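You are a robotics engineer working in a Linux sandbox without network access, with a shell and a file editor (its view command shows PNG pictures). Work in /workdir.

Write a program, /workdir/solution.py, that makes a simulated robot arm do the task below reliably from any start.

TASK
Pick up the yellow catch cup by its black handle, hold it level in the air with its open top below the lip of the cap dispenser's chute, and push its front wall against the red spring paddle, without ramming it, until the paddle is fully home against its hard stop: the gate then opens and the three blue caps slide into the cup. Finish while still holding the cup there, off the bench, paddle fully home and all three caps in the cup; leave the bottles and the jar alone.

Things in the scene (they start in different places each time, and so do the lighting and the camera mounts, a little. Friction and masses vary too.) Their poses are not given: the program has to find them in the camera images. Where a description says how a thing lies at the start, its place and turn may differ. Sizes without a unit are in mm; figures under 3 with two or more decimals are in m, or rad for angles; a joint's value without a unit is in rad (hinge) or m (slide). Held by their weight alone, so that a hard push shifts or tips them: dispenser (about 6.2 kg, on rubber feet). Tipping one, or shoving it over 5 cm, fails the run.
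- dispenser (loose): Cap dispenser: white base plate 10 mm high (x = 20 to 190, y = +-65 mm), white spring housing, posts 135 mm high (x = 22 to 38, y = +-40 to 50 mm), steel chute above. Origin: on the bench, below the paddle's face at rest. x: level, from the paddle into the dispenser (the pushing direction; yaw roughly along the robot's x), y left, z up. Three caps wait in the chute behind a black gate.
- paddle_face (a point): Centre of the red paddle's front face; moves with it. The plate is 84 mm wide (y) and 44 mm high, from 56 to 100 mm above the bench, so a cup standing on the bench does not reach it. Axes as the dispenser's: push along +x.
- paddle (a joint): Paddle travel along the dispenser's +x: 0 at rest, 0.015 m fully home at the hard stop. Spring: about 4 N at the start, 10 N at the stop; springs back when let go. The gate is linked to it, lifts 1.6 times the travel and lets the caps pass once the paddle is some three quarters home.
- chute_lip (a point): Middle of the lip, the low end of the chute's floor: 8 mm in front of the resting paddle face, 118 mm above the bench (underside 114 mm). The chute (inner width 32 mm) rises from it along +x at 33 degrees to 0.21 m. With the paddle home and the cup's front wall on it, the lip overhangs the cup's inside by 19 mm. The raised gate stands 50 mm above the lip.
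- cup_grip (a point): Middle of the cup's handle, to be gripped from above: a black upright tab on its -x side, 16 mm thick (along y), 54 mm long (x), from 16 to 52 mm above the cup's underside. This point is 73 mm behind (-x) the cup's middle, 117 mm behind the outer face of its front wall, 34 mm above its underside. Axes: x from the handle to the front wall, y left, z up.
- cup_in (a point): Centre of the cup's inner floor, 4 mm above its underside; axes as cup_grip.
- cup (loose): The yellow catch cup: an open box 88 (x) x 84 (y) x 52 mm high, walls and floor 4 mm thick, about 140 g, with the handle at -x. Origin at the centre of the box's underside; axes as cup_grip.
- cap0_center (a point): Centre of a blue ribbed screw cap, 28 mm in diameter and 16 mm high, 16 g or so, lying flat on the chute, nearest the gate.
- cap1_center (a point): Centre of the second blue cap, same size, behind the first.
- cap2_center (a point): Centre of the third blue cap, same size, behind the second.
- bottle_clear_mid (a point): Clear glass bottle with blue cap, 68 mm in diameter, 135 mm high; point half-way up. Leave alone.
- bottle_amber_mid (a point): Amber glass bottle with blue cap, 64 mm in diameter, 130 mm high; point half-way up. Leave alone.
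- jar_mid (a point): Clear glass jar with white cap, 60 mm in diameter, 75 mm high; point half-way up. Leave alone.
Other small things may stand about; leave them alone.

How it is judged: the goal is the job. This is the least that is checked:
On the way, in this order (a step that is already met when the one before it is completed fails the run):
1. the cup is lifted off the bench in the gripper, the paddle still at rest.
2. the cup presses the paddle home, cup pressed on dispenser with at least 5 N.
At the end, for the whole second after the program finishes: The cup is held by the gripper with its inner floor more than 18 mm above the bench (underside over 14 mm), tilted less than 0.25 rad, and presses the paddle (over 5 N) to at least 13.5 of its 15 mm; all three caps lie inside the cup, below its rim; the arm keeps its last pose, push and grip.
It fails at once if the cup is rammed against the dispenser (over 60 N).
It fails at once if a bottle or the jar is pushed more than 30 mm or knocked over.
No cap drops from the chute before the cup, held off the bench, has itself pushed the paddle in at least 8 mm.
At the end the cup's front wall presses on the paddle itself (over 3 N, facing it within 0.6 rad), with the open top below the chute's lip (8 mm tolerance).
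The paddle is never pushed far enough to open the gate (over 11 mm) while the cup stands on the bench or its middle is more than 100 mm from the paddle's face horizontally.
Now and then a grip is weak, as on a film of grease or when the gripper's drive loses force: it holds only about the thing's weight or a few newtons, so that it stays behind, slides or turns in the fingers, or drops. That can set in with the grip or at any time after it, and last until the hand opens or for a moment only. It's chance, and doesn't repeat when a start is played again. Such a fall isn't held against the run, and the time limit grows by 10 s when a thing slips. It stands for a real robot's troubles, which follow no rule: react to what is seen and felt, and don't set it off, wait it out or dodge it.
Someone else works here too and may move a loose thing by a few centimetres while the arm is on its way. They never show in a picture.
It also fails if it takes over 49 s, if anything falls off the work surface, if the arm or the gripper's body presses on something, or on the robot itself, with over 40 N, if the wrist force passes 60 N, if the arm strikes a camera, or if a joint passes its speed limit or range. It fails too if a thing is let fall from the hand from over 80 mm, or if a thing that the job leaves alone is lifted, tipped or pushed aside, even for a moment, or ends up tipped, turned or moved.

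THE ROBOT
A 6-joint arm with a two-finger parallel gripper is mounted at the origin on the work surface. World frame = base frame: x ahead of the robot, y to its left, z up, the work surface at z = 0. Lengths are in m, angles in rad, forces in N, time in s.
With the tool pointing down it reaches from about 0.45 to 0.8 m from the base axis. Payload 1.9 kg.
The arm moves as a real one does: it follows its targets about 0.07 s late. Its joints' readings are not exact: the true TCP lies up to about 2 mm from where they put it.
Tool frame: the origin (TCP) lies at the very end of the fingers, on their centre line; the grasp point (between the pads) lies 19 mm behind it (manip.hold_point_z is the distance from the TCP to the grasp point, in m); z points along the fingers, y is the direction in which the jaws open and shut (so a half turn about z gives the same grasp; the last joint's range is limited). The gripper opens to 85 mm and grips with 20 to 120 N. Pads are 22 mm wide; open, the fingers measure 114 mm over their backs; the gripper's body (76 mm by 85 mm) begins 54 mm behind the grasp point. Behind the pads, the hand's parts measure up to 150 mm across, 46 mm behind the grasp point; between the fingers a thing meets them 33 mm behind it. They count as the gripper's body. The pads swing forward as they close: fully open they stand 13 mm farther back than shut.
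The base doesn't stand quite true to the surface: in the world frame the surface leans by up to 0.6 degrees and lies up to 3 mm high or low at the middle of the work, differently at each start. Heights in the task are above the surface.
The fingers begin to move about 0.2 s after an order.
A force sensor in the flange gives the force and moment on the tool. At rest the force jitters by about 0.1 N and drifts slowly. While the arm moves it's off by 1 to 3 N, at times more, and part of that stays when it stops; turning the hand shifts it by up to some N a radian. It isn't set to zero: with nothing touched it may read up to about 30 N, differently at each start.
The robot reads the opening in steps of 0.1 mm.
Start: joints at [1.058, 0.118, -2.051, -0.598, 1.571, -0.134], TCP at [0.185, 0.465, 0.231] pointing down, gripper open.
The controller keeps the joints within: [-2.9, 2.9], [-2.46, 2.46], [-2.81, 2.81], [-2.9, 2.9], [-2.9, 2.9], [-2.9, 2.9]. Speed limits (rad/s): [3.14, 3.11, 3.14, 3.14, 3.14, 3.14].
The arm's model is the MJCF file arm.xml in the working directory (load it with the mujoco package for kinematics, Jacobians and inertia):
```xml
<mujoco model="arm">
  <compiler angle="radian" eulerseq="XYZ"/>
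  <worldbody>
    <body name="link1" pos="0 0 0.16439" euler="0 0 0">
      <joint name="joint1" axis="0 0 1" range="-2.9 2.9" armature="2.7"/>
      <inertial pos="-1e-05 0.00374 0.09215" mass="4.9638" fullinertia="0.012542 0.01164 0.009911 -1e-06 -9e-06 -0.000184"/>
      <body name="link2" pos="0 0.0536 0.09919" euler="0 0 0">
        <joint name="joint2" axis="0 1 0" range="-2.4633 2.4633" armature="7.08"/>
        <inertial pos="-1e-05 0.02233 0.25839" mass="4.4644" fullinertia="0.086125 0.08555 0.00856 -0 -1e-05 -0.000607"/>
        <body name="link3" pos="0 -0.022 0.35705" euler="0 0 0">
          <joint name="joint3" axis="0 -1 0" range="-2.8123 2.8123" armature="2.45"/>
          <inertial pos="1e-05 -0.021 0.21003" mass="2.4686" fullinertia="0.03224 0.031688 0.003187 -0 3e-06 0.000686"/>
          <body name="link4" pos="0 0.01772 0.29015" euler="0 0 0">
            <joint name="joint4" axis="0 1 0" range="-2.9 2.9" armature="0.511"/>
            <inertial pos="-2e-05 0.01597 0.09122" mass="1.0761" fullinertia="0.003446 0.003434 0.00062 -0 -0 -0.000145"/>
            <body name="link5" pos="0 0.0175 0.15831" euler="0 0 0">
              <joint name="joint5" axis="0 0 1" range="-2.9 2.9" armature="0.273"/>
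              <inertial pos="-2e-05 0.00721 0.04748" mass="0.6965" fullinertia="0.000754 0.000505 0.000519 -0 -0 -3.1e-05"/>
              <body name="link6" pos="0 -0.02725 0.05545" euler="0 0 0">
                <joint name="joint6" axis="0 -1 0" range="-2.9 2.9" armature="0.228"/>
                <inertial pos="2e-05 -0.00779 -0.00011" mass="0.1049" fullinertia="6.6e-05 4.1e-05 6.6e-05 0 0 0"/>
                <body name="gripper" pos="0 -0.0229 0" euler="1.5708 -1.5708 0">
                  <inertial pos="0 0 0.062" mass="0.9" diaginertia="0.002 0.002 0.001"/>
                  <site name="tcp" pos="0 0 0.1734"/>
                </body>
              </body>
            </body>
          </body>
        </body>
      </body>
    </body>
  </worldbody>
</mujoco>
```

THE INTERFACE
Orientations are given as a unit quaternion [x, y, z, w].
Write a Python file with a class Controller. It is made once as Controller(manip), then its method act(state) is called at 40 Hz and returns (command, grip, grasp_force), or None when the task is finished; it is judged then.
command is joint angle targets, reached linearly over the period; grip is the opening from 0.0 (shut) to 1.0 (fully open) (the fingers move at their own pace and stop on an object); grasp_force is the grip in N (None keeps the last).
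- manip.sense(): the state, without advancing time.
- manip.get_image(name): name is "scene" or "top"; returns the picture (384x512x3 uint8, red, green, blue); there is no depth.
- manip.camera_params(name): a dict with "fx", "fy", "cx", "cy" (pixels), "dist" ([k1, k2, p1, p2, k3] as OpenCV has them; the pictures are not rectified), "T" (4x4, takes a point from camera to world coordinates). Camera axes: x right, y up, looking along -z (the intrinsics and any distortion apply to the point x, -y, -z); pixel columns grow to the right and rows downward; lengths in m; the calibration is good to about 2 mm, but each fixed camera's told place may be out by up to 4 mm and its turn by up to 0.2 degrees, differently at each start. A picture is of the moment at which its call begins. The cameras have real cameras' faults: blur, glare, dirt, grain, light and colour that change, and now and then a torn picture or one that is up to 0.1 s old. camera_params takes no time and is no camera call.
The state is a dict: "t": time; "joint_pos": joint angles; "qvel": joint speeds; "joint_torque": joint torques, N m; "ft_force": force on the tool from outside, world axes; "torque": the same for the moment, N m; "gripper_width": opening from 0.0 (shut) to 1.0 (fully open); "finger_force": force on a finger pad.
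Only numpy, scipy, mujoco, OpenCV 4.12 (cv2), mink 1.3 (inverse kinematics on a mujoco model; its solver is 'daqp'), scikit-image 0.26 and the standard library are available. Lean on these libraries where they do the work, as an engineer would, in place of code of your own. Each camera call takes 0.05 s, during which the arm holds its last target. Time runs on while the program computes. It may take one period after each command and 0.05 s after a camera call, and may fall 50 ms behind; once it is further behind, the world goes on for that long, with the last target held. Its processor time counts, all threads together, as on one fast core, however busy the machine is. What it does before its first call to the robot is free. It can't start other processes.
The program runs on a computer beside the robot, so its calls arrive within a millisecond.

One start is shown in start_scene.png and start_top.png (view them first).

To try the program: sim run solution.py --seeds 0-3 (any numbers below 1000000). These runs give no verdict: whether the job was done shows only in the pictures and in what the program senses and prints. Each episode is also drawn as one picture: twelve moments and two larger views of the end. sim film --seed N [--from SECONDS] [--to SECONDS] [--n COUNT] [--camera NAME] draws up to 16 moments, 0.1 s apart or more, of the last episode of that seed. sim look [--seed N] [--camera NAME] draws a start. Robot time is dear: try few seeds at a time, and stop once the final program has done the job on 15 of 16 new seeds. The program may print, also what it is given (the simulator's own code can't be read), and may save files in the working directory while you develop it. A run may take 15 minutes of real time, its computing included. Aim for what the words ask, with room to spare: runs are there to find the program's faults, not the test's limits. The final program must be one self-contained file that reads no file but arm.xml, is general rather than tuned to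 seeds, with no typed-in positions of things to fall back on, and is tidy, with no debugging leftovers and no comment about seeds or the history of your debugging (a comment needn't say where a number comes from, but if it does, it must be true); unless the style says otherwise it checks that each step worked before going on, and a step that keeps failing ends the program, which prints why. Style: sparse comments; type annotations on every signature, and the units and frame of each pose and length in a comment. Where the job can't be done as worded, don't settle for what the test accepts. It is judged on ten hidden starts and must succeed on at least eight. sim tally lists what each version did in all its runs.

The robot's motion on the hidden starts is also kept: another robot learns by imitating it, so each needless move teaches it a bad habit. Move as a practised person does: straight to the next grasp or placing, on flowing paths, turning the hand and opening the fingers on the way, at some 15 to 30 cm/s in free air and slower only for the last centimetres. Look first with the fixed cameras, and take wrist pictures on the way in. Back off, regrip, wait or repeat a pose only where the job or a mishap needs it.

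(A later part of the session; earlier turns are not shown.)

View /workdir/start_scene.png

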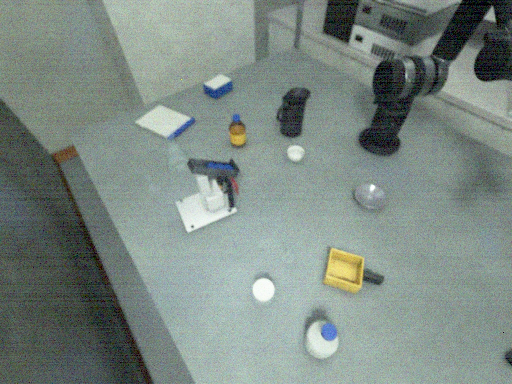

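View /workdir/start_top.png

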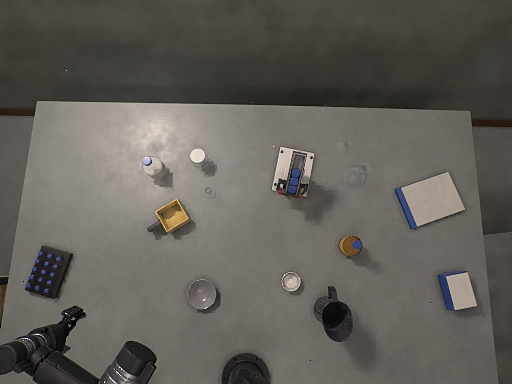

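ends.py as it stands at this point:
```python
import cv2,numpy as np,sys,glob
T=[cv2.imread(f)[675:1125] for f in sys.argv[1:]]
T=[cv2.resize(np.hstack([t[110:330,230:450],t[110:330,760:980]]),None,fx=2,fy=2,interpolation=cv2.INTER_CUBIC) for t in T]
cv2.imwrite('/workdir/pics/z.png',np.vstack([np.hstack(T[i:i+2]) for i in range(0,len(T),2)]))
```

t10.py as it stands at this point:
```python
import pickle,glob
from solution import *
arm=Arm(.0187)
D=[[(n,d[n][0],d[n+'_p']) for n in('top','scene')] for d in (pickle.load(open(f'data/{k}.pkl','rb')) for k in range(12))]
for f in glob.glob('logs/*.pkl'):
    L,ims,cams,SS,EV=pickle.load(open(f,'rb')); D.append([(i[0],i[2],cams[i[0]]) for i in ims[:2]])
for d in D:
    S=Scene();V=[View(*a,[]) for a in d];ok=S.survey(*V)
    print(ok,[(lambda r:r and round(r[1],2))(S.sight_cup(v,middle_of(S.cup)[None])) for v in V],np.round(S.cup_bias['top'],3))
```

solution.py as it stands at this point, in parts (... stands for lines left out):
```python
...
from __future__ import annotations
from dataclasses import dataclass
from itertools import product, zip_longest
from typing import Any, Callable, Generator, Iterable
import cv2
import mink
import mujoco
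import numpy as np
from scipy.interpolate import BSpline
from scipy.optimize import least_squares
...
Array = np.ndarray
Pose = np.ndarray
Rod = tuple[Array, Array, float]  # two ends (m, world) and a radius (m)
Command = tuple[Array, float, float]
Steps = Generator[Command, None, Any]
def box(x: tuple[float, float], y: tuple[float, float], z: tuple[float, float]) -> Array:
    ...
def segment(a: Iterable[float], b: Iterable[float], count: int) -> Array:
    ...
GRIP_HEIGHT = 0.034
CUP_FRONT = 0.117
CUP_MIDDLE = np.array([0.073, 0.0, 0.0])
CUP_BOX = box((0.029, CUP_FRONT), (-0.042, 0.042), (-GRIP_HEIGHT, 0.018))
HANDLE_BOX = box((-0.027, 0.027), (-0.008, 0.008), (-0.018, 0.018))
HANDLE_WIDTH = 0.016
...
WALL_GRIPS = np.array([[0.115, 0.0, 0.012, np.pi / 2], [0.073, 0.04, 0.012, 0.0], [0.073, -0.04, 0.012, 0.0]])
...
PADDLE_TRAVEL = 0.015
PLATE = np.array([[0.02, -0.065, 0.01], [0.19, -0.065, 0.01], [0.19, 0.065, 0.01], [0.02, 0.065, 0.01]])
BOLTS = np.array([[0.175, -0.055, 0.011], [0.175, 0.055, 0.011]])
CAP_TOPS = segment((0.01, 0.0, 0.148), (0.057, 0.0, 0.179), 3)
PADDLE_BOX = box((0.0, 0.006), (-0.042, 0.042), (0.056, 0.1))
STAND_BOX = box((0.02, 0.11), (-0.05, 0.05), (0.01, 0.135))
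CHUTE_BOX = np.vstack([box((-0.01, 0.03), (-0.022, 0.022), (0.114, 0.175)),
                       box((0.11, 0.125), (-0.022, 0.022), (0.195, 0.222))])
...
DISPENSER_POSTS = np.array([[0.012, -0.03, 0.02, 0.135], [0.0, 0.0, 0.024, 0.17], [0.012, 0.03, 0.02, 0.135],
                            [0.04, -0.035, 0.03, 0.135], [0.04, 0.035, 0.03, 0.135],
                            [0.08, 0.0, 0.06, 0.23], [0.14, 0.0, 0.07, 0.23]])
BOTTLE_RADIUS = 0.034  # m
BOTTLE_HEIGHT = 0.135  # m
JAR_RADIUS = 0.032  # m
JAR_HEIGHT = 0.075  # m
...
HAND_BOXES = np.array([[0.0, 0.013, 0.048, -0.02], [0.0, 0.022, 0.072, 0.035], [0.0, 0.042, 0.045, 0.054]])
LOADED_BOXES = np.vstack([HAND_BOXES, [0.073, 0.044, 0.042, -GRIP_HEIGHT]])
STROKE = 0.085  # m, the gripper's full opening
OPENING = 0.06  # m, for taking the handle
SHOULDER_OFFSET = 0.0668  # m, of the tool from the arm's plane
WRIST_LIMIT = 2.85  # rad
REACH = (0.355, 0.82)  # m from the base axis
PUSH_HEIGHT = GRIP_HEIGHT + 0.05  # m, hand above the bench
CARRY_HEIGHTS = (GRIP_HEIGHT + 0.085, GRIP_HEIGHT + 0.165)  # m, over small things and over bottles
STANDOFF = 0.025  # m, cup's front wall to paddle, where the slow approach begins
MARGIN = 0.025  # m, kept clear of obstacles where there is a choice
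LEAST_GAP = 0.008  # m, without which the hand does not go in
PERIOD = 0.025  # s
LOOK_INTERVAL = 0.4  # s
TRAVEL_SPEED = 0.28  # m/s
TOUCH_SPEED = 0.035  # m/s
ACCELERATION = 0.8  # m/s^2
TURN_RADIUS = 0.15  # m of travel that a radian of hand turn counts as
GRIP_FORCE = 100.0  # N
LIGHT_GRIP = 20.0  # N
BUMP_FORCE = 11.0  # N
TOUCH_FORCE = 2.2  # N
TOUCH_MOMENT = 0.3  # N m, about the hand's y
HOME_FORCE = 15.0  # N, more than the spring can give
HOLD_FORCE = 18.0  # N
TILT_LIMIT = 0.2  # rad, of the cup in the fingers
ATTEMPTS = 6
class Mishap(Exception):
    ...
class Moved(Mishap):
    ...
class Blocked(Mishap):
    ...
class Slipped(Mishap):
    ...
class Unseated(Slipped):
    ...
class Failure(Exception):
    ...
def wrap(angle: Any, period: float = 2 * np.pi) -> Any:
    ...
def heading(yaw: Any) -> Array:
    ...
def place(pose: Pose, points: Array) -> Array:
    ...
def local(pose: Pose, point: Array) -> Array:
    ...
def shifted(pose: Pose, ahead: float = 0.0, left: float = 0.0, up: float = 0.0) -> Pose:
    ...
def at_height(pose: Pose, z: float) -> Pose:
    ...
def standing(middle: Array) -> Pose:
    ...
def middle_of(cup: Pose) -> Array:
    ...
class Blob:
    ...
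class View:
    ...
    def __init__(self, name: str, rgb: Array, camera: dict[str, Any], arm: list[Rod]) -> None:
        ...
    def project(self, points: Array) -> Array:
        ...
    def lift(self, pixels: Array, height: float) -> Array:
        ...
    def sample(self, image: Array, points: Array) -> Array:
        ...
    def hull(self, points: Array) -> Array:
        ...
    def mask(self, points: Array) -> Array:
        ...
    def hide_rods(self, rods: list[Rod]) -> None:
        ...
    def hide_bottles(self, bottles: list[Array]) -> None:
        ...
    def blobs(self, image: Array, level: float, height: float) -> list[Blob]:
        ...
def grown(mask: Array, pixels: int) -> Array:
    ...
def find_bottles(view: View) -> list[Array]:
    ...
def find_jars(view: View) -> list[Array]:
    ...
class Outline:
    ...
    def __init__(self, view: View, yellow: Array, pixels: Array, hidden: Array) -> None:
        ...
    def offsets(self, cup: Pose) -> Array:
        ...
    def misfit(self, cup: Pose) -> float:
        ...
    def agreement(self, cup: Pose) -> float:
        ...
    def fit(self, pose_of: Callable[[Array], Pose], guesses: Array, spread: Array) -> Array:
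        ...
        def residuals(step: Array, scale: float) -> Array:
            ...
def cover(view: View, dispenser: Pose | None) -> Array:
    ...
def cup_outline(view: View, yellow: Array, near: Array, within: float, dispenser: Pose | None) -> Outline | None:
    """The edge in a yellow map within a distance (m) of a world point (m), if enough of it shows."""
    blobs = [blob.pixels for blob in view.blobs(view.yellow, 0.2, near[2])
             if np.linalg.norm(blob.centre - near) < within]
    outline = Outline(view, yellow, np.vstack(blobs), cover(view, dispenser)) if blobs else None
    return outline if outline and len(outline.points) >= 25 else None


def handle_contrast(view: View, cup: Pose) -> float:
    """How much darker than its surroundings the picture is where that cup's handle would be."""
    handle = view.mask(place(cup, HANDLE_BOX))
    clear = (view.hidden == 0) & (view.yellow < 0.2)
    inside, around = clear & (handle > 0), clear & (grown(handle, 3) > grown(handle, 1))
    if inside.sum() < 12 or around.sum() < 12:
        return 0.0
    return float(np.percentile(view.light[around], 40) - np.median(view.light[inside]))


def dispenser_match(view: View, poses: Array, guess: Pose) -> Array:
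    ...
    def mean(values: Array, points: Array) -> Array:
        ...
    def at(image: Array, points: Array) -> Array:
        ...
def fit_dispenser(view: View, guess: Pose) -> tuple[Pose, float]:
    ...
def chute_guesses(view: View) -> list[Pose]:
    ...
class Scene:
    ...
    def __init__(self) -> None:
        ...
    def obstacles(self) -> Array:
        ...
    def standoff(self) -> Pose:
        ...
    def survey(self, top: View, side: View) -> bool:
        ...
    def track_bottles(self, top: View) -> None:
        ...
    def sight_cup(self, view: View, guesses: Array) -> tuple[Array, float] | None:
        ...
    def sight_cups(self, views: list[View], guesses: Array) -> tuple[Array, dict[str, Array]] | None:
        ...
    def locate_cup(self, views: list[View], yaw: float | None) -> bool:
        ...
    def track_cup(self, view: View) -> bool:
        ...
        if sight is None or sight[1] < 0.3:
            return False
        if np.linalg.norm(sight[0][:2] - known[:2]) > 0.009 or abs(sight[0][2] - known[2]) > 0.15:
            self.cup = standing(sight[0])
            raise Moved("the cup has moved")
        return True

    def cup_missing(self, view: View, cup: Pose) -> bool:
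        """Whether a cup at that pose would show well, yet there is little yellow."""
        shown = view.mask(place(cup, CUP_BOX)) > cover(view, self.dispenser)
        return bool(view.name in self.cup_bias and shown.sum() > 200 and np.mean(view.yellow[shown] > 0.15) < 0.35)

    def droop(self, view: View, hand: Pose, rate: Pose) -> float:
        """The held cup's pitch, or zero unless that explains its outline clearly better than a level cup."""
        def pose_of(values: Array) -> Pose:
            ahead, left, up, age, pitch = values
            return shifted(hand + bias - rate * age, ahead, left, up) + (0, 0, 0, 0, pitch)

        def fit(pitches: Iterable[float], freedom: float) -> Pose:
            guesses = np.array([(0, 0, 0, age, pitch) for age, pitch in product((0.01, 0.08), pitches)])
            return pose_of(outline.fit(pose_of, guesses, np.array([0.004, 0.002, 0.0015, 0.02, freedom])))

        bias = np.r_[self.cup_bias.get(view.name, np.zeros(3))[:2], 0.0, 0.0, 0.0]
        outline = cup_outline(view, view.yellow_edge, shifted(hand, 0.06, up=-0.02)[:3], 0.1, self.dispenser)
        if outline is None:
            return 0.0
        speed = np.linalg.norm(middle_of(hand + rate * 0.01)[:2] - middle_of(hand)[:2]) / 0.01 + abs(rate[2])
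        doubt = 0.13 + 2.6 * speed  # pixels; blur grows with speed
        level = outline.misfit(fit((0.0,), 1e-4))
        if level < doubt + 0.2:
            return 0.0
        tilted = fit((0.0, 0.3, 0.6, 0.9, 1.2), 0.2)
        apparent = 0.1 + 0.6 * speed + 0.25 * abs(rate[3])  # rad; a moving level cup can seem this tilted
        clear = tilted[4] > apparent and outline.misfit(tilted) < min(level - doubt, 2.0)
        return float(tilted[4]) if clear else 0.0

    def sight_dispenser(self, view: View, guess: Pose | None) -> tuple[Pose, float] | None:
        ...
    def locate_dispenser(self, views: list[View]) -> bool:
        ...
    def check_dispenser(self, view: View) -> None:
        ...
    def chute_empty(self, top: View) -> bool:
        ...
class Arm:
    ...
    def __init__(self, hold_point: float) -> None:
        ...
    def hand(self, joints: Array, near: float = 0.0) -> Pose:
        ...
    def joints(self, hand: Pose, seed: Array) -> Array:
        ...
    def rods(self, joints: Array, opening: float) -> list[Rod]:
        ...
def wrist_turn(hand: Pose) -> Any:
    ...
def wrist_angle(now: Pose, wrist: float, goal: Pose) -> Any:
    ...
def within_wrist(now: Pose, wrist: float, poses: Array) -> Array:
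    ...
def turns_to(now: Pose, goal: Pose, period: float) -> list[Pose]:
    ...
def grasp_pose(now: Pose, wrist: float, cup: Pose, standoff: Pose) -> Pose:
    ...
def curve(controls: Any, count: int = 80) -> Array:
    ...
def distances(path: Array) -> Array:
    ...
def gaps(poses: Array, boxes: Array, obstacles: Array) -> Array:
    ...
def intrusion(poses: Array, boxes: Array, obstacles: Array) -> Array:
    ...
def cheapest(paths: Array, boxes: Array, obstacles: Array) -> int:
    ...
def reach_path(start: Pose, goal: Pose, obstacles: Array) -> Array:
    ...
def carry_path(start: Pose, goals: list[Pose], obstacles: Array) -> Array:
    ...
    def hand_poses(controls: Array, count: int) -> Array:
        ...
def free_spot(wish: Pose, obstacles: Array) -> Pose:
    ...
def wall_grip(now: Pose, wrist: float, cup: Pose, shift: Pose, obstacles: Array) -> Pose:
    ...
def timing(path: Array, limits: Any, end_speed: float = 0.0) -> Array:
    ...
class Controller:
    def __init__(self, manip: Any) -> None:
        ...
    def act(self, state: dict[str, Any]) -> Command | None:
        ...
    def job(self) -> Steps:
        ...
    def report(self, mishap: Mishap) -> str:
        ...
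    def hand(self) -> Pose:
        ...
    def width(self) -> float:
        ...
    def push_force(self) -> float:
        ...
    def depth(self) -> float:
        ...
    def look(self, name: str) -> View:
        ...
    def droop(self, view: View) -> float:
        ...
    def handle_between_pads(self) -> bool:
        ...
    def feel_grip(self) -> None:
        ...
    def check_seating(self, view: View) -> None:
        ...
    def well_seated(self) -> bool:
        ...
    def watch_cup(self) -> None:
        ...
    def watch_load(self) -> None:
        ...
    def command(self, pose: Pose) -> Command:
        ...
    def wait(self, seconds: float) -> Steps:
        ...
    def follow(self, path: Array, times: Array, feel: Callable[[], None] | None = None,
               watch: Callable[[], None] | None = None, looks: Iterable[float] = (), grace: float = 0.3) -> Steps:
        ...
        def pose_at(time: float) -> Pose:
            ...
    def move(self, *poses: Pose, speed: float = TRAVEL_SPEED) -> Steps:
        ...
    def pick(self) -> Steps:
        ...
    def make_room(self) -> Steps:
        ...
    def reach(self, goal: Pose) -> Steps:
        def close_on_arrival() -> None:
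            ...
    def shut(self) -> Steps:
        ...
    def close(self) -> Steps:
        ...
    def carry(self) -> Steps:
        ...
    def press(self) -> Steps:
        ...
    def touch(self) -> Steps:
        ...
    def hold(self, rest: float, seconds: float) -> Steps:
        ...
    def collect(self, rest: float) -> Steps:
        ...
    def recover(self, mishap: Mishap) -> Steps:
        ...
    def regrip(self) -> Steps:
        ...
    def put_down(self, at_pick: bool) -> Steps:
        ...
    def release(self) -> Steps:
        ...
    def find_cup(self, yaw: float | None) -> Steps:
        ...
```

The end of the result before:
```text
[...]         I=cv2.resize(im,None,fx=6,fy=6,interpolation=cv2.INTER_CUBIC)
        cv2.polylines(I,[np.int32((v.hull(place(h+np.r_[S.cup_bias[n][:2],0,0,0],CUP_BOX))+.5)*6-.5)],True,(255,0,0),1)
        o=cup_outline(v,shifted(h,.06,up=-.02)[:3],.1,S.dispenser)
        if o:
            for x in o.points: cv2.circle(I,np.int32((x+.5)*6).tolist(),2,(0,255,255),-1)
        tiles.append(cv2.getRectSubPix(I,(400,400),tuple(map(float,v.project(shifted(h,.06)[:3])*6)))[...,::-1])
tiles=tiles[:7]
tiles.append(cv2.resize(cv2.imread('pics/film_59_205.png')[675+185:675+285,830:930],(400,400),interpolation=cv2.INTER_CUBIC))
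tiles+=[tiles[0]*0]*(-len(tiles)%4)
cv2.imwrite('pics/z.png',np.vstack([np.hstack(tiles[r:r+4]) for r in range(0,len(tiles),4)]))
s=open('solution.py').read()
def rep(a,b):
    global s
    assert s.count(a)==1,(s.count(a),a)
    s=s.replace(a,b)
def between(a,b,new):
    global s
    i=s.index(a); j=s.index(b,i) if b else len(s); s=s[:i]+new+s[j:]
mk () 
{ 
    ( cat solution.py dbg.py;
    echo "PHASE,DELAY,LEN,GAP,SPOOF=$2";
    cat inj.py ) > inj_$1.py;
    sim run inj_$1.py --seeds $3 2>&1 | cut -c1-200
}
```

```bash
cd /workdir && cp solution.py v_722.py && cat solution.py dbg.py > dev.py && sim run dev.py --seeds 608 2>&1 | cut -c1-220; sim run dev.py --seeds 603 2>&1 | cut -c1-220;  sim run dev.py --seeds 612 2>&1 | cut -c1-220; ls logs | wc -l; sed -n 1150,1200p solution.py; tail -22 solution.py
```

```text
seed 608: ran (20.88 s, 0.13 s of it while the program computed)
  peaks (forces smoothed over 0.04 s; joint_speed as a share of its limit): {'wrist_N': 18.67, 'joint_speed': 0.33}; upsets: ['cup was moved 16 mm at 0.9 s']
  printed:
    tag 0.42_0.22_0.61 cup [0.419 0.217 1.199] disp [ 0.607 -0.121 -0.087] bottles 2 jars 3
    At 1.3 s: the cup has moved
    At 6.8 s: the cup is not where the hand should hold it
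    At 10.1 s: the cup is not where the hand should hold it
    At 13.0 s: the cup is not where the hand should hold it
    At 13.8 s: the cup is not where the hand should hold it
    At 16.8 s: the cup is not where the hand should hold it
    At 17.6 s: the cup seems to have turned in the fingers by 0.46 rad
    Stopped at 19.4 s: no success in 6 attempts; last, the cup seems to have turned in the fingers by 0.46 rad
    [('stop', 6.53, 'depth 14.7')] droops [0.46] ffmin 96.65633082389832 qmax [2.5  1.58 0.83]
seed 608 drawn, picture: /workdir/pics/film_111_608.png
1 run
seed 603: ran (9.05 s, 0.07 s of it while the program computed)
  peaks (forces smoothed over 0.04 s; joint_speed as a share of its limit): {'wrist_N': 19.25, 'joint_speed': 0.44}
  printed:
    tag 0.48_0.20_0.55 cup [0.481 0.204 2.106] disp [ 0.555 -0.089  0.182] bottles 2 jars 2
    Done at 7.8 s: paddle home, chute empty, caps in the cup
    [('stop', 7.25, 'depth 22.4'), ('F 17.3', 'r 0.477')] droops [] ffmin 97.2704565525055 qmax [2.65 1.46 1.83]
seed 603 drawn, picture: /workdir/pics/film_112_603.png
1 run
seed 612: ran (8.54 s, 0.09 s of it while the program computed)
  peaks (forces smoothed over 0.04 s; joint_speed as a share of its limit): {'wrist_N': 21.35, 'joint_speed': 0.6}
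  printed:
    tag 0.42_0.32_0.55 cup [0.419 0.315 5.836] disp [ 0.547 -0.189 -0.763] bottles 2 jars 2
    Done at 7.2 s: paddle home, chute empty, caps in the cup
    [('stop', 6.74, 'depth 16.1'), ('F 19.8', 'r 0.491')] droops [0.1] ffmin 98.86486887931824 qmax [2.5  1.39 2.76]
seed 612 drawn, picture: /workdir/pics/film_113_612.png
1 run
22
        for attempt in range(ATTEMPTS):
            if attempt == 2:
                bearing = np.arctan2(self.pose[1], self.pose[0]) + 0.55
                aside = np.r_[0.48 * heading(bearing), 0.23, self.pose[3] + 0.55, 0.0]
                yield from self.move(at_height(self.pose, 0.2), at_height(self.pose, 0.24), aside)
            if self.scene.locate_cup([self.look("top"), self.look("scene")], yaw):
                return
            yield from self.wait(0.1)
        raise Failure("the cup is not to be seen standing upright on the bench")
            yield from self.follow(path, timing(path, np.interp(path[:, 2], (0.05, 0.08), (0.04, 0.12))), grace=0.0)
        except Blocked:
            return  # the bench has taken the cup

    def release(self) -> Steps:
        self.opening, self.holding = OPENING, False
        for _ in range(40):
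            yield self.command(self.pose)
            if self.width() > OPENING - 0.01:
                break

    def find_cup(self, yaw: float | None) -> Steps:
        """Locate the cup anew, taking the hand out of the cameras' way only if it hides too much."""
        for attempt in range(ATTEMPTS):
            if attempt == 2:
                bearing = np.arctan2(self.pose[1], self.pose[0]) + 0.55
                aside = np.r_[0.48 * heading(bearing), 0.23, self.pose[3] + 0.55, 0.0]
                yield from self.move(at_height(self.pose, 0.2), at_height(self.pose, 0.24), aside)
            if self.scene.locate_cup([self.look("top"), self.look("scene")], yaw):
                return
            yield from self.wait(0.1)
        raise Failure("the cup is not to be seen standing upright on the bench")
```

```bash
cd /workdir && cat > t9.py <<'E'
import pickle,glob,os,sys
from solution import *
arm=Arm(.0187);tiles=[]
L,ims,cams,SS,EV=pickle.load(open('logs/0.42_0.22_0.61.pkl','rb'));S=Scene();vars(S).update(SS);print(S.cup_bias,S.dispenser_bias)
for n,st,im,p in ims:
    if n!='scene' or st['gripper_width']>.25 or p[2]<.05: continue
    q,qv=st['joint_pos'],st['qvel']
    v=View(n,im,cams[n],arm.rods(q,.015)); v.hide_bottles(S.bottles); h=arm.hand(q,p[3])
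    shown = v.mask(place(h, CUP_BOX)) > cover(v, S.dispenser)
    print('%.2f'%st['t'],shown.sum(),np.mean(v.yellow[shown]>.15).round(2),np.percentile(v.yellow[shown],[10,50,90]).round(2))
    if st['t']<5.5: continue
    I=cv2.resize(im,None,fx=6,fy=6,interpolation=cv2.INTER_CUBIC)
    cv2.polylines(I,[np.int32((v.hull(place(h+np.r_[S.cup_bias[n][:2],0,0,0],CUP_BOX))+.5)*6-.5)],True,(255,0,0),1)
    o=cup_outline(v,v.yellow_edge,shifted(h,.06,up=-.02)[:3],.1,S.dispenser)
    if o:
        for x in o.points: cv2.circle(I,np.int32((x+.5)*6).tolist(),2,(0,255,255),-1)
    c=tuple(map(float,v.project(shifted(h,.06)[:3])*6))
    T=cv2.getRectSubPix(I,(360,360),c)[...,::-1].copy();cv2.putText(T,'%.2f'%st['t'],(5,20),0,.6,(0,0,255),2)
    Y=cv2.resize(np.uint8(np.dstack([cover(v,S.dispenser)*120,np.clip(v.yellow*400,0,255),np.clip(v.yellow*400,0,255)])),None,fx=6,fy=6,interpolation=0)
    tiles+= [T,cv2.getRectSubPix(Y,(360,360),c)]
tiles=tiles[:8]+tiles[-4:]
cv2.imwrite('pics/z.png',np.vstack([np.hstack(tiles[r:r+4]) for r in range(0,len(tiles),4)]))
E
python t9.py
```

View /workdir/pics/z.png

```text
{'top': array([ 0.00162825,  0.00305622, -0.01422881]), 'scene': array([-0.00145424, -0.0027296 ,  0.01270816])} {'top': array([ 0.,  0., -0.,  0., -0.])}
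3.17 1560 0.98 [0.24 0.37 0.41]
3.58 1453 0.99 [0.26 0.34 0.39]
4.00 1062 0.97 [0.2  0.3  0.35]
4.40 1044 0.86 [0.13 0.22 0.3 ]
4.92 775 0.42 [0.03 0.13 0.26]
5.33 703 0.43 [0.05 0.13 0.25]
5.72 612 0.4 [0.03 0.13 0.23]
6.83 388 0.16 [-0.02  0.07  0.18]
7.45 739 0.28 [0.   0.1  0.25]
7.50 735 0.3 [0.01 0.11 0.25]
10.10 775 0.32 [0.03 0.12 0.22]
10.40 795 0.34 [0.05 0.13 0.22]
12.97 722 0.35 [0.03 0.12 0.23]
13.28 744 0.37 [0.04 0.13 0.22]
13.82 663 0.25 [0.01 0.1  0.22]
14.18 733 0.27 [0.02 0.11 0.22]
16.75 764 0.33 [0.04 0.12 0.22]
17.05 777 0.38 [0.04 0.12 0.23]
17.60 716 0.24 [0.03 0.1  0.21]
17.95 783 0.32 [0.03 0.11 0.23]
```

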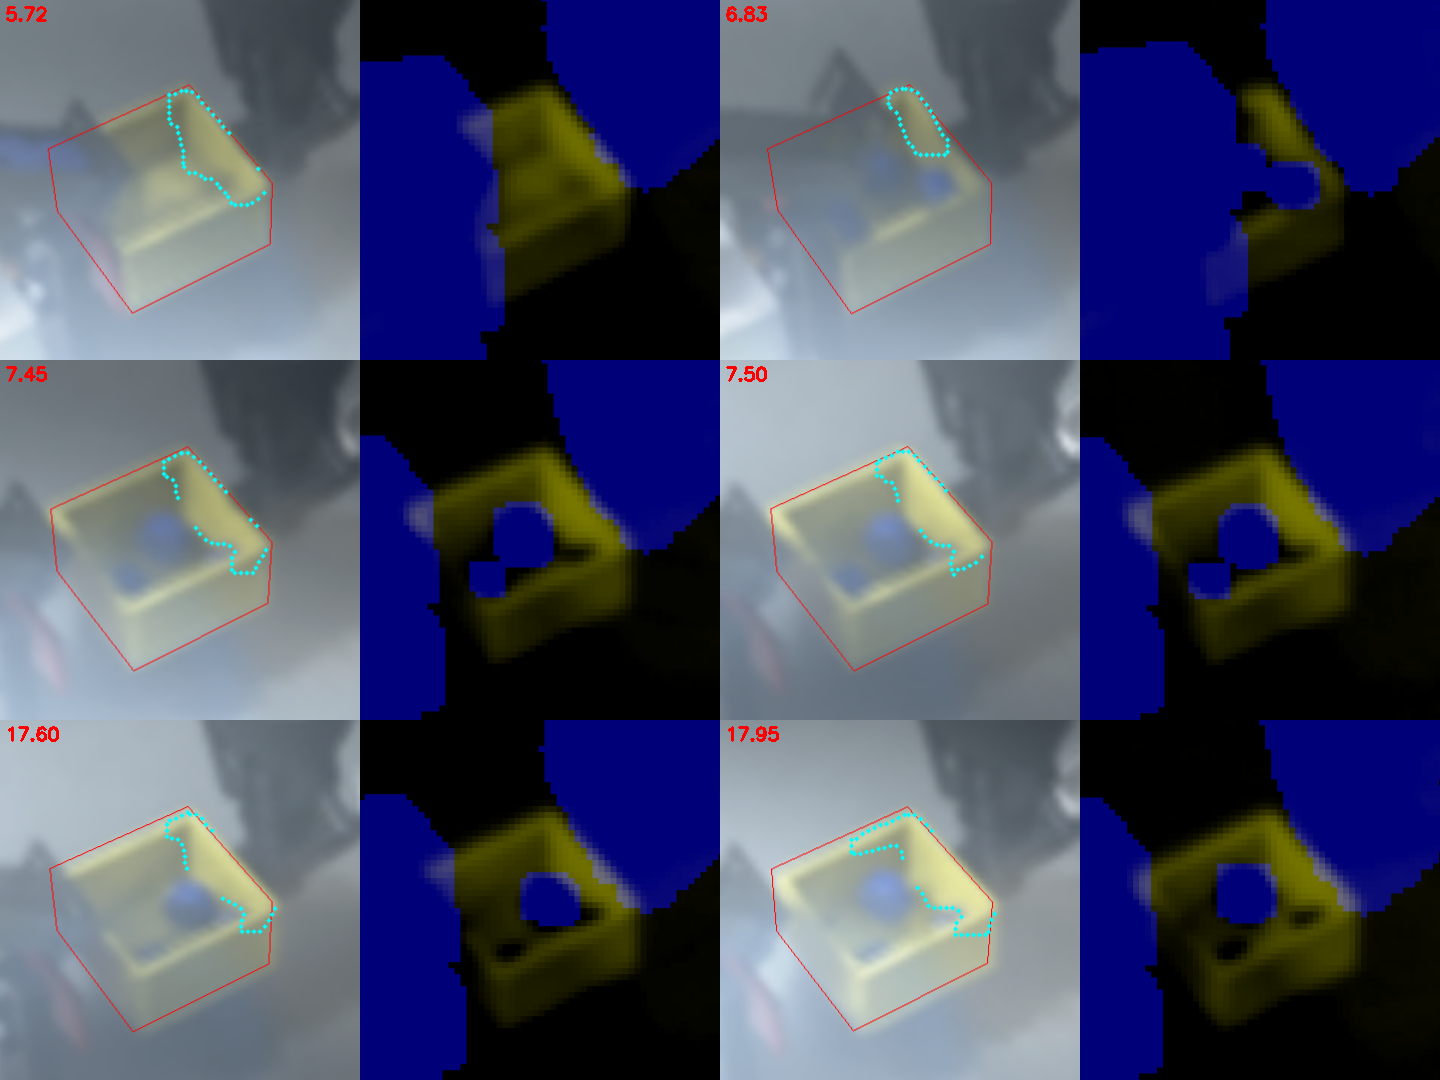

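```bash
cd /workdir && cat > t10.py <<'E'
import pickle,numpy as np,cv2
rows=[]
for f in ['0.42_0.22_0.61','0.48_0.20_0.55','0.42_0.32_0.55']:
    L,ims,cams,SS,EV=pickle.load(open(f'logs/{f}.pkl','rb'))
    sc=[i for i in ims if i[0]=='scene' and i[1]['t']<7.6]; tp=[i for i in ims if i[0]=='top' and i[1]['t']<7.6]
    rows.append(np.hstack([sc[-3][2],sc[-1][2],tp[-1][2]])[...,::-1])
cv2.imwrite('pics/z.png',np.vstack(rows))
E
python t10.py; ls -la logs; cat inj.py
```

View /workdir/pics/z.png

```text
total 289052
drwxr-xr-x 2 agent agent     4096 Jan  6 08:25 .
drwxr-xr-x 5 agent agent     4096 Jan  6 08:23 ..
-rw-r--r-- 1 agent agent 19244270 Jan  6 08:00 0.37_0.21_0.57.pkl
-rw-r--r-- 1 agent agent  9594206 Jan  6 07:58 0.39_0.27_0.62.pkl
-rw-r--r-- 1 agent agent 13841692 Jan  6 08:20 0.42_0.15_0.54.pkl
-rw-r--r-- 1 agent agent 25223504 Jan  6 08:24 0.42_0.22_0.61.pkl
-rw-r--r-- 1 agent agent  9604654 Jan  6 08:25 0.42_0.32_0.55.pkl
-rw-r--r-- 1 agent agent  9617386 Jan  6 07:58 0.44_0.20_0.59.pkl
-rw-r--r-- 1 agent agent 15106170 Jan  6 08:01 0.47_0.07_0.63.pkl
-rw-r--r-- 1 agent agent 10206719 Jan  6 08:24 0.48_0.20_0.55.pkl
-rw-r--r-- 1 agent agent 10801928 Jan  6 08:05 0.51_0.11_0.64.pkl
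-rw-r--r-- 1 agent agent 15016764 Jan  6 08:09 0.52_0.15_0.64.pkl
-rw-r--r-- 1 agent agent  9610176 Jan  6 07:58 0.52_0.23_0.62.pkl
-rw-r--r-- 1 agent agent  9021452 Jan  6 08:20 0.54_0.20_0.63.pkl
-rw-r--r-- 1 agent agent 13842191 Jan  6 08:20 0.54_0.31_0.63.pkl
-rw-r--r-- 1 agent agent  9629250 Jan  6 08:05 0.56_0.08_0.64.pkl
-rw-r--r-- 1 agent agent 16825346 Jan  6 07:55 0.57_0.10_0.64.pkl
-rw-r--r-- 1 agent agent 15102616 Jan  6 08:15 0.58_0.25_0.64.pkl
-rw-r--r-- 1 agent agent 19849152 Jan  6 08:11 0.59_0.21_0.55.pkl
-rw-r--r-- 1 agent agent 12647741 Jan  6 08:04 0.60_0.09_0.65.pkl
-rw-r--r-- 1 agent agent 12004339 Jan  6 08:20 0.60_0.11_0.53.pkl
-rw-r--r-- 1 agent agent 14454634 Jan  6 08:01 0.65_0.27_0.58.pkl
-rw-r--r-- 1 agent agent 10815441 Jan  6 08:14 0.66_0.23_0.63.pkl
-rw-r--r-- 1 agent agent 13878851 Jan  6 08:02 0.67_0.23_0.57.pkl

_D=Controller
class Controller(_D):
    on=False; used=False; t0=None; tp={}
    def press(s):
        s.tp.setdefault('press',s.state['t']); return (yield from super().press())
    def carry(s):
        s.tp.setdefault('carry',s.state['t']); return (yield from super().carry())
    def act(s,st):
        if s.on and SPOOF: st=dict(st,finger_force=97.)
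        c=super().act(st)
        if c is None: return c
        if not s.used and PHASE in s.tp and (st['t']>=s.tp[PHASE]+DELAY if PHASE=='carry' else s.depth()>DELAY):
            s.on=s.used=True; s.t0=st['t']; print('inject',st['t'])
        if s.on and (s.opening>.03 or st['t']>s.t0+LEN): s.on=False
        return (c[0],GAP/STROKE,c[2]) if s.on else c
```

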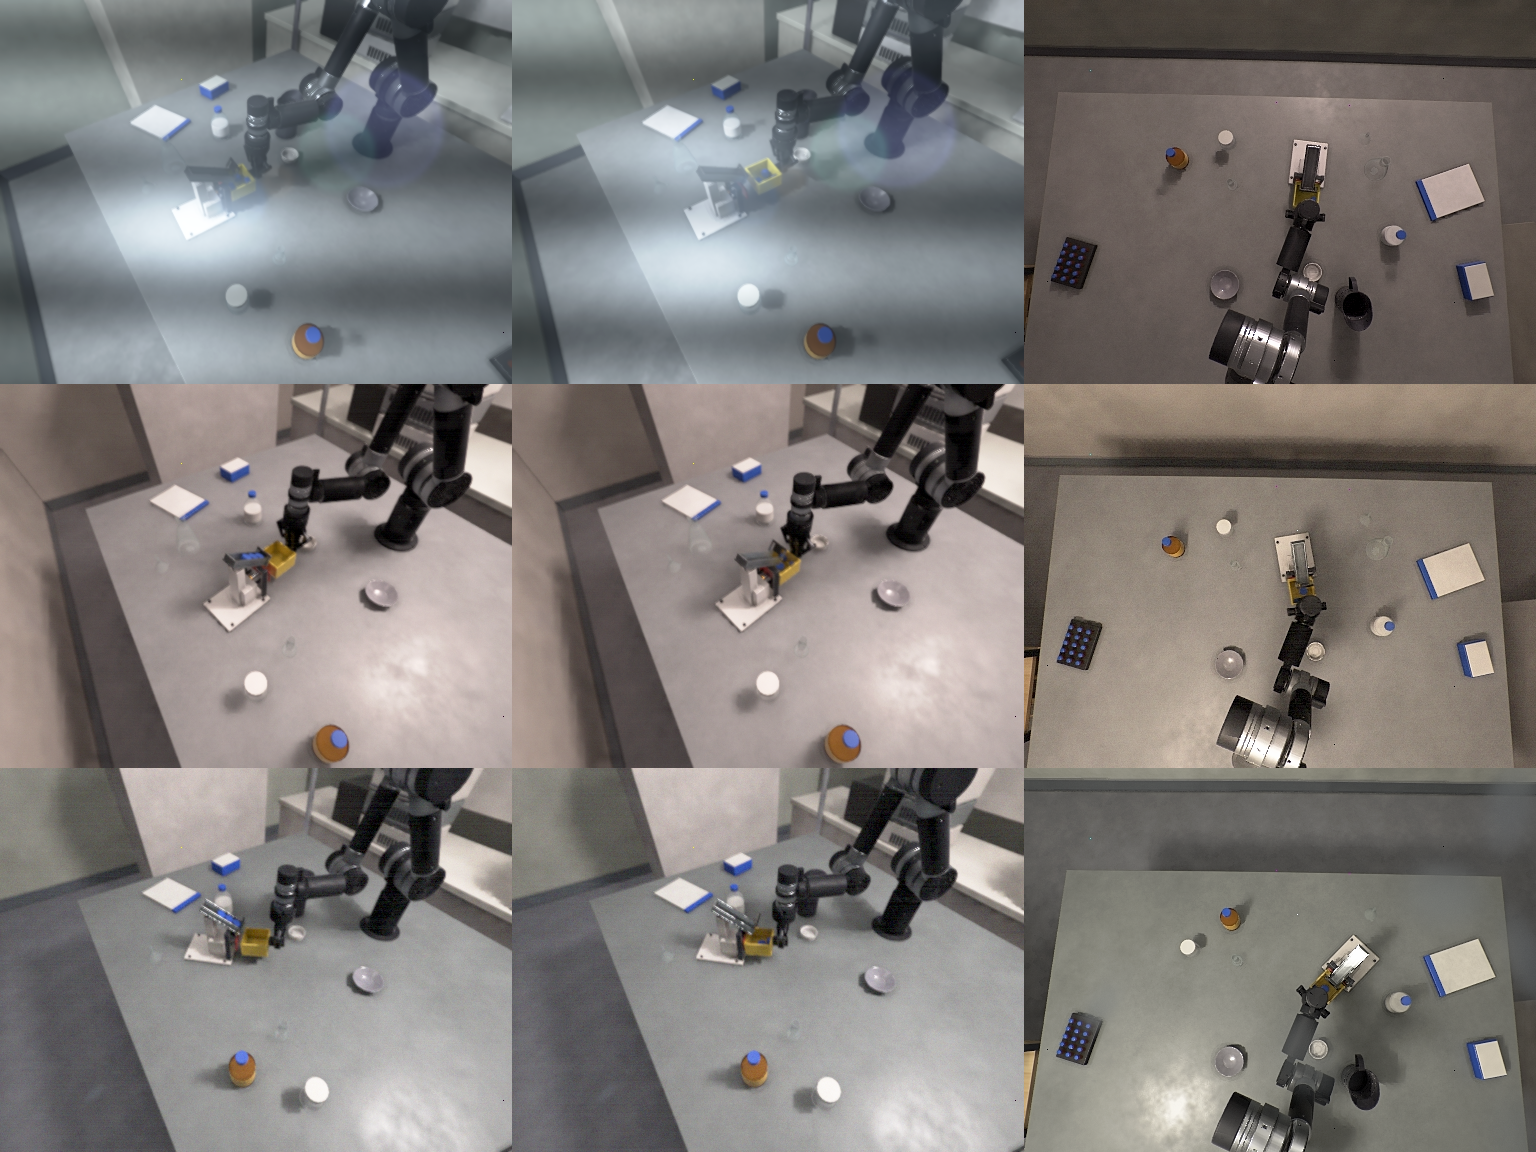

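```bash
cd /workdir && cat > e1.py <<'E'
exec(open('ed.py').read())
between('    def cup_missing(','    def droop(self, view: View, hand','''    def cup_missing(self, view: View, cup: Pose) -> bool:
        """Whether a cup at that pose would show well, yet little there is yellower than the ground about it."""
        body, hidden = view.mask(place(cup, CUP_BOX)), cover(view, self.dispenser)
        shown, ground = view.yellow[body > hidden], view.yellow[grown(body, 12) > (body | hidden)]
        if view.name not in self.cup_bias or min(len(shown), len(ground)) < 200:
            return False
        return bool(np.mean(shown > np.percentile(ground, 30) + 0.06) < 0.35)

''')
rep('''        level = outline.misfit(fit((0.0,), 1e-4))
        if level < doubt + 0.2:
            return 0.0
''','''        level = fit((0.0,), 1e-4)
        if outline.misfit(level) < doubt + 0.2:
            return 0.0
''')
rep('''        clear = tilted[4] > apparent and outline.misfit(tilted) < min(level - doubt, 2.0)
        return float(tilted[4]) if clear else 0.0
''','''        clear = tilted[4] > apparent and outline.misfit(tilted) < min(outline.misfit(level) - doubt, 2.0)
        return float(tilted[4]) if clear and covers_more(view, tilted, level, self.dispenser) else 0.0
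''')
rep('''def handle_contrast(''','''def covers_more(view: View, cup: Pose, rival: Pose, dispenser: Pose | None) -> bool:
    """Whether the pixels that only the one cup pose covers are yellower than those that only its rival does."""
    shown = cover(view, dispenser) == 0
    own, other = (view.mask(place(pose, CUP_BOX)) > 0 for pose in (cup, rival))
    gained, lost = view.yellow[shown & own & ~other], view.yellow[shown & other & ~own]
    return bool(min(len(gained), len(lost)) > 5 and gained.mean() > lost.mean())


def handle_contrast(''')
open('solution.py','w').write(s)
E
python e1.py
cat > t11.py <<'E'
import pickle,glob,sys
import numpy as np,cv2
import solution as N, v_722 as O
arm=N.Arm(.0187); rng=np.random.default_rng(0)
def glare(im,c,a,sg):
    y,x=np.mgrid[:384,:512]; g=a*np.exp(-((x-c[0])**2+(y-c[1])**2)/2/sg**2)[...,None]*np.array([.88,.97,1.05])
    return np.uint8(np.clip(im*(1-g/400)+g,0,255))
tot=np.zeros((2,2,2),int);n_=0
for f in sorted(glob.glob('logs/*.pkl')):
    L,ims,cams,SS,EV=pickle.load(open(f,'rb'))
    for n,st,im,p in ims:
        if n!='scene' or not .13<st['gripper_width']<.25 or p[2]<.045: continue
        q,qv=st['joint_pos'],st['qvel']; h=arm.hand(q,p[3]); rate=(h-arm.hand(q-.05*qv,h[3]))/.05
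        rods=[r for a in(0,.06) for r in arm.rods(q-qv*a,.015)]
        c=N.View(n,im,cams[n],[]).project(h[:3])+rng.normal(0,45,2)
        res=[]
        for g,I in enumerate((im,glare(im,c,rng.uniform(60,150),rng.uniform(50,90)))):
            for k,M in enumerate((O,N)):
                S=M.Scene();vars(S).update(SS)
                v=M.View(n,I,cams[n],rods); v.hide_bottles(S.bottles)
                d,m=S.droop(v,h,rate),S.cup_missing(v,h); res.append((round(d,2),int(m))); tot[g,k]+=(d>.2,m)
        n_+=1
        if any(d>.2 or m for d,m in res[:2]) or res[3][0]>.2 or res[3][1]: print(f[5:-4],'%.2f'%st['t'],'old',res[0],'new',res[1],'| glare old',res[2],'new',res[3])
print(n_,tot.tolist())
E
python t11.py
```

```text
0.37_0.21_0.57 3.70 old (0.0, 1) new (0.0, 1) | glare old (0.0, 1) new (0.0, 1)
0.37_0.21_0.57 4.12 old (0.0, 1) new (0.0, 1) | glare old (0.0, 1) new (0.0, 1)
0.37_0.21_0.57 4.53 old (0.0, 1) new (0.0, 1) | glare old (0.0, 1) new (0.0, 1)
0.37_0.21_0.57 4.85 old (0.0, 1) new (0.0, 1) | glare old (0.0, 1) new (0.0, 1)
0.37_0.21_0.57 5.25 old (0.0, 1) new (0.0, 1) | glare old (0.0, 1) new (0.0, 1)
0.37_0.21_0.57 5.65 old (0.0, 1) new (0.0, 1) | glare old (0.0, 1) new (0.0, 1)
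0.37_0.21_0.57 6.05 old (0.0, 1) new (0.0, 1) | glare old (0.0, 1) new (0.0, 1)
0.37_0.21_0.57 6.95 old (0.0, 1) new (0.0, 1) | glare old (0.0, 1) new (0.0, 1)
0.42_0.22_0.61 6.83 old (0.0, 1) new (0.0, 0) | glare old (0.0, 1) new (0.0, 0)
0.42_0.22_0.61 7.45 old (0.0, 1) new (0.0, 0) | glare old (0.0, 1) new (0.0, 0)
0.42_0.22_0.61 7.50 old (0.0, 1) new (0.0, 0) | glare old (0.0, 1) new (0.0, 0)
0.42_0.22_0.61 10.10 old (0.0, 1) new (0.0, 0) | glare old (0.0, 1) new (0.0, 0)
0.42_0.22_0.61 10.40 old (0.0, 1) new (0.0, 0) | glare old (0.0, 1) new (0.0, 0)
0.42_0.22_0.61 12.97 old (0.0, 1) new (0.0, 0) | glare old (0.0, 1) new (0.0, 0)
0.42_0.22_0.61 13.82 old (0.0, 1) new (0.0, 0) | glare old (0.0, 1) new (0.0, 0)
0.42_0.22_0.61 14.18 old (0.0, 1) new (0.0, 0) | glare old (0.0, 1) new (0.0, 0)
0.42_0.22_0.61 16.75 old (0.0, 1) new (0.0, 0) | glare old (0.0, 1) new (0.0, 0)
0.42_0.22_0.61 17.60 old (0.46, 1) new (0.0, 0) | glare old (0.0, 1) new (0.0, 0)
0.42_0.22_0.61 17.95 old (0.0, 1) new (0.0, 0) | glare old (0.0, 1) new (0.0, 0)
0.47_0.07_0.63 8.21 old (0.55, 0) new (0.55, 0) | glare old (0.0, 0) new (0.0, 0)
0.52_0.15_0.64 4.47 old (0.7, 1) new (0.7, 0) | glare old (0.0, 1) new (0.0, 0)
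0.52_0.15_0.64 4.77 old (0.91, 1) new (0.91, 1) | glare old (0.93, 1) new (0.93, 1)
0.52_0.15_0.64 4.82 old (0.92, 1) new (0.92, 1) | glare old (0.0, 1) new (0.0, 1)
0.58_0.25_0.64 8.38 old (0.56, 0) new (0.56, 0) | glare old (0.54, 0) new (0.54, 0)
0.60_0.09_0.65 4.35 old (1.1, 0) new (1.1, 0) | glare old (1.1, 0) new (1.1, 0)
0.60_0.09_0.65 4.65 old (1.17, 0) new (1.17, 0) | glare old (1.19, 0) new (1.19, 0)
0.65_0.27_0.58 5.62 old (0.87, 1) new (0.87, 0) | glare old (1.01, 1) new (1.01, 1)
0.65_0.27_0.58 5.92 old (0.89, 0) new (0.89, 0) | glare old (0.0, 1) new (0.0, 0)
247 [[[10, 23], [9, 10]], [[6, 50], [5, 11]]]
```

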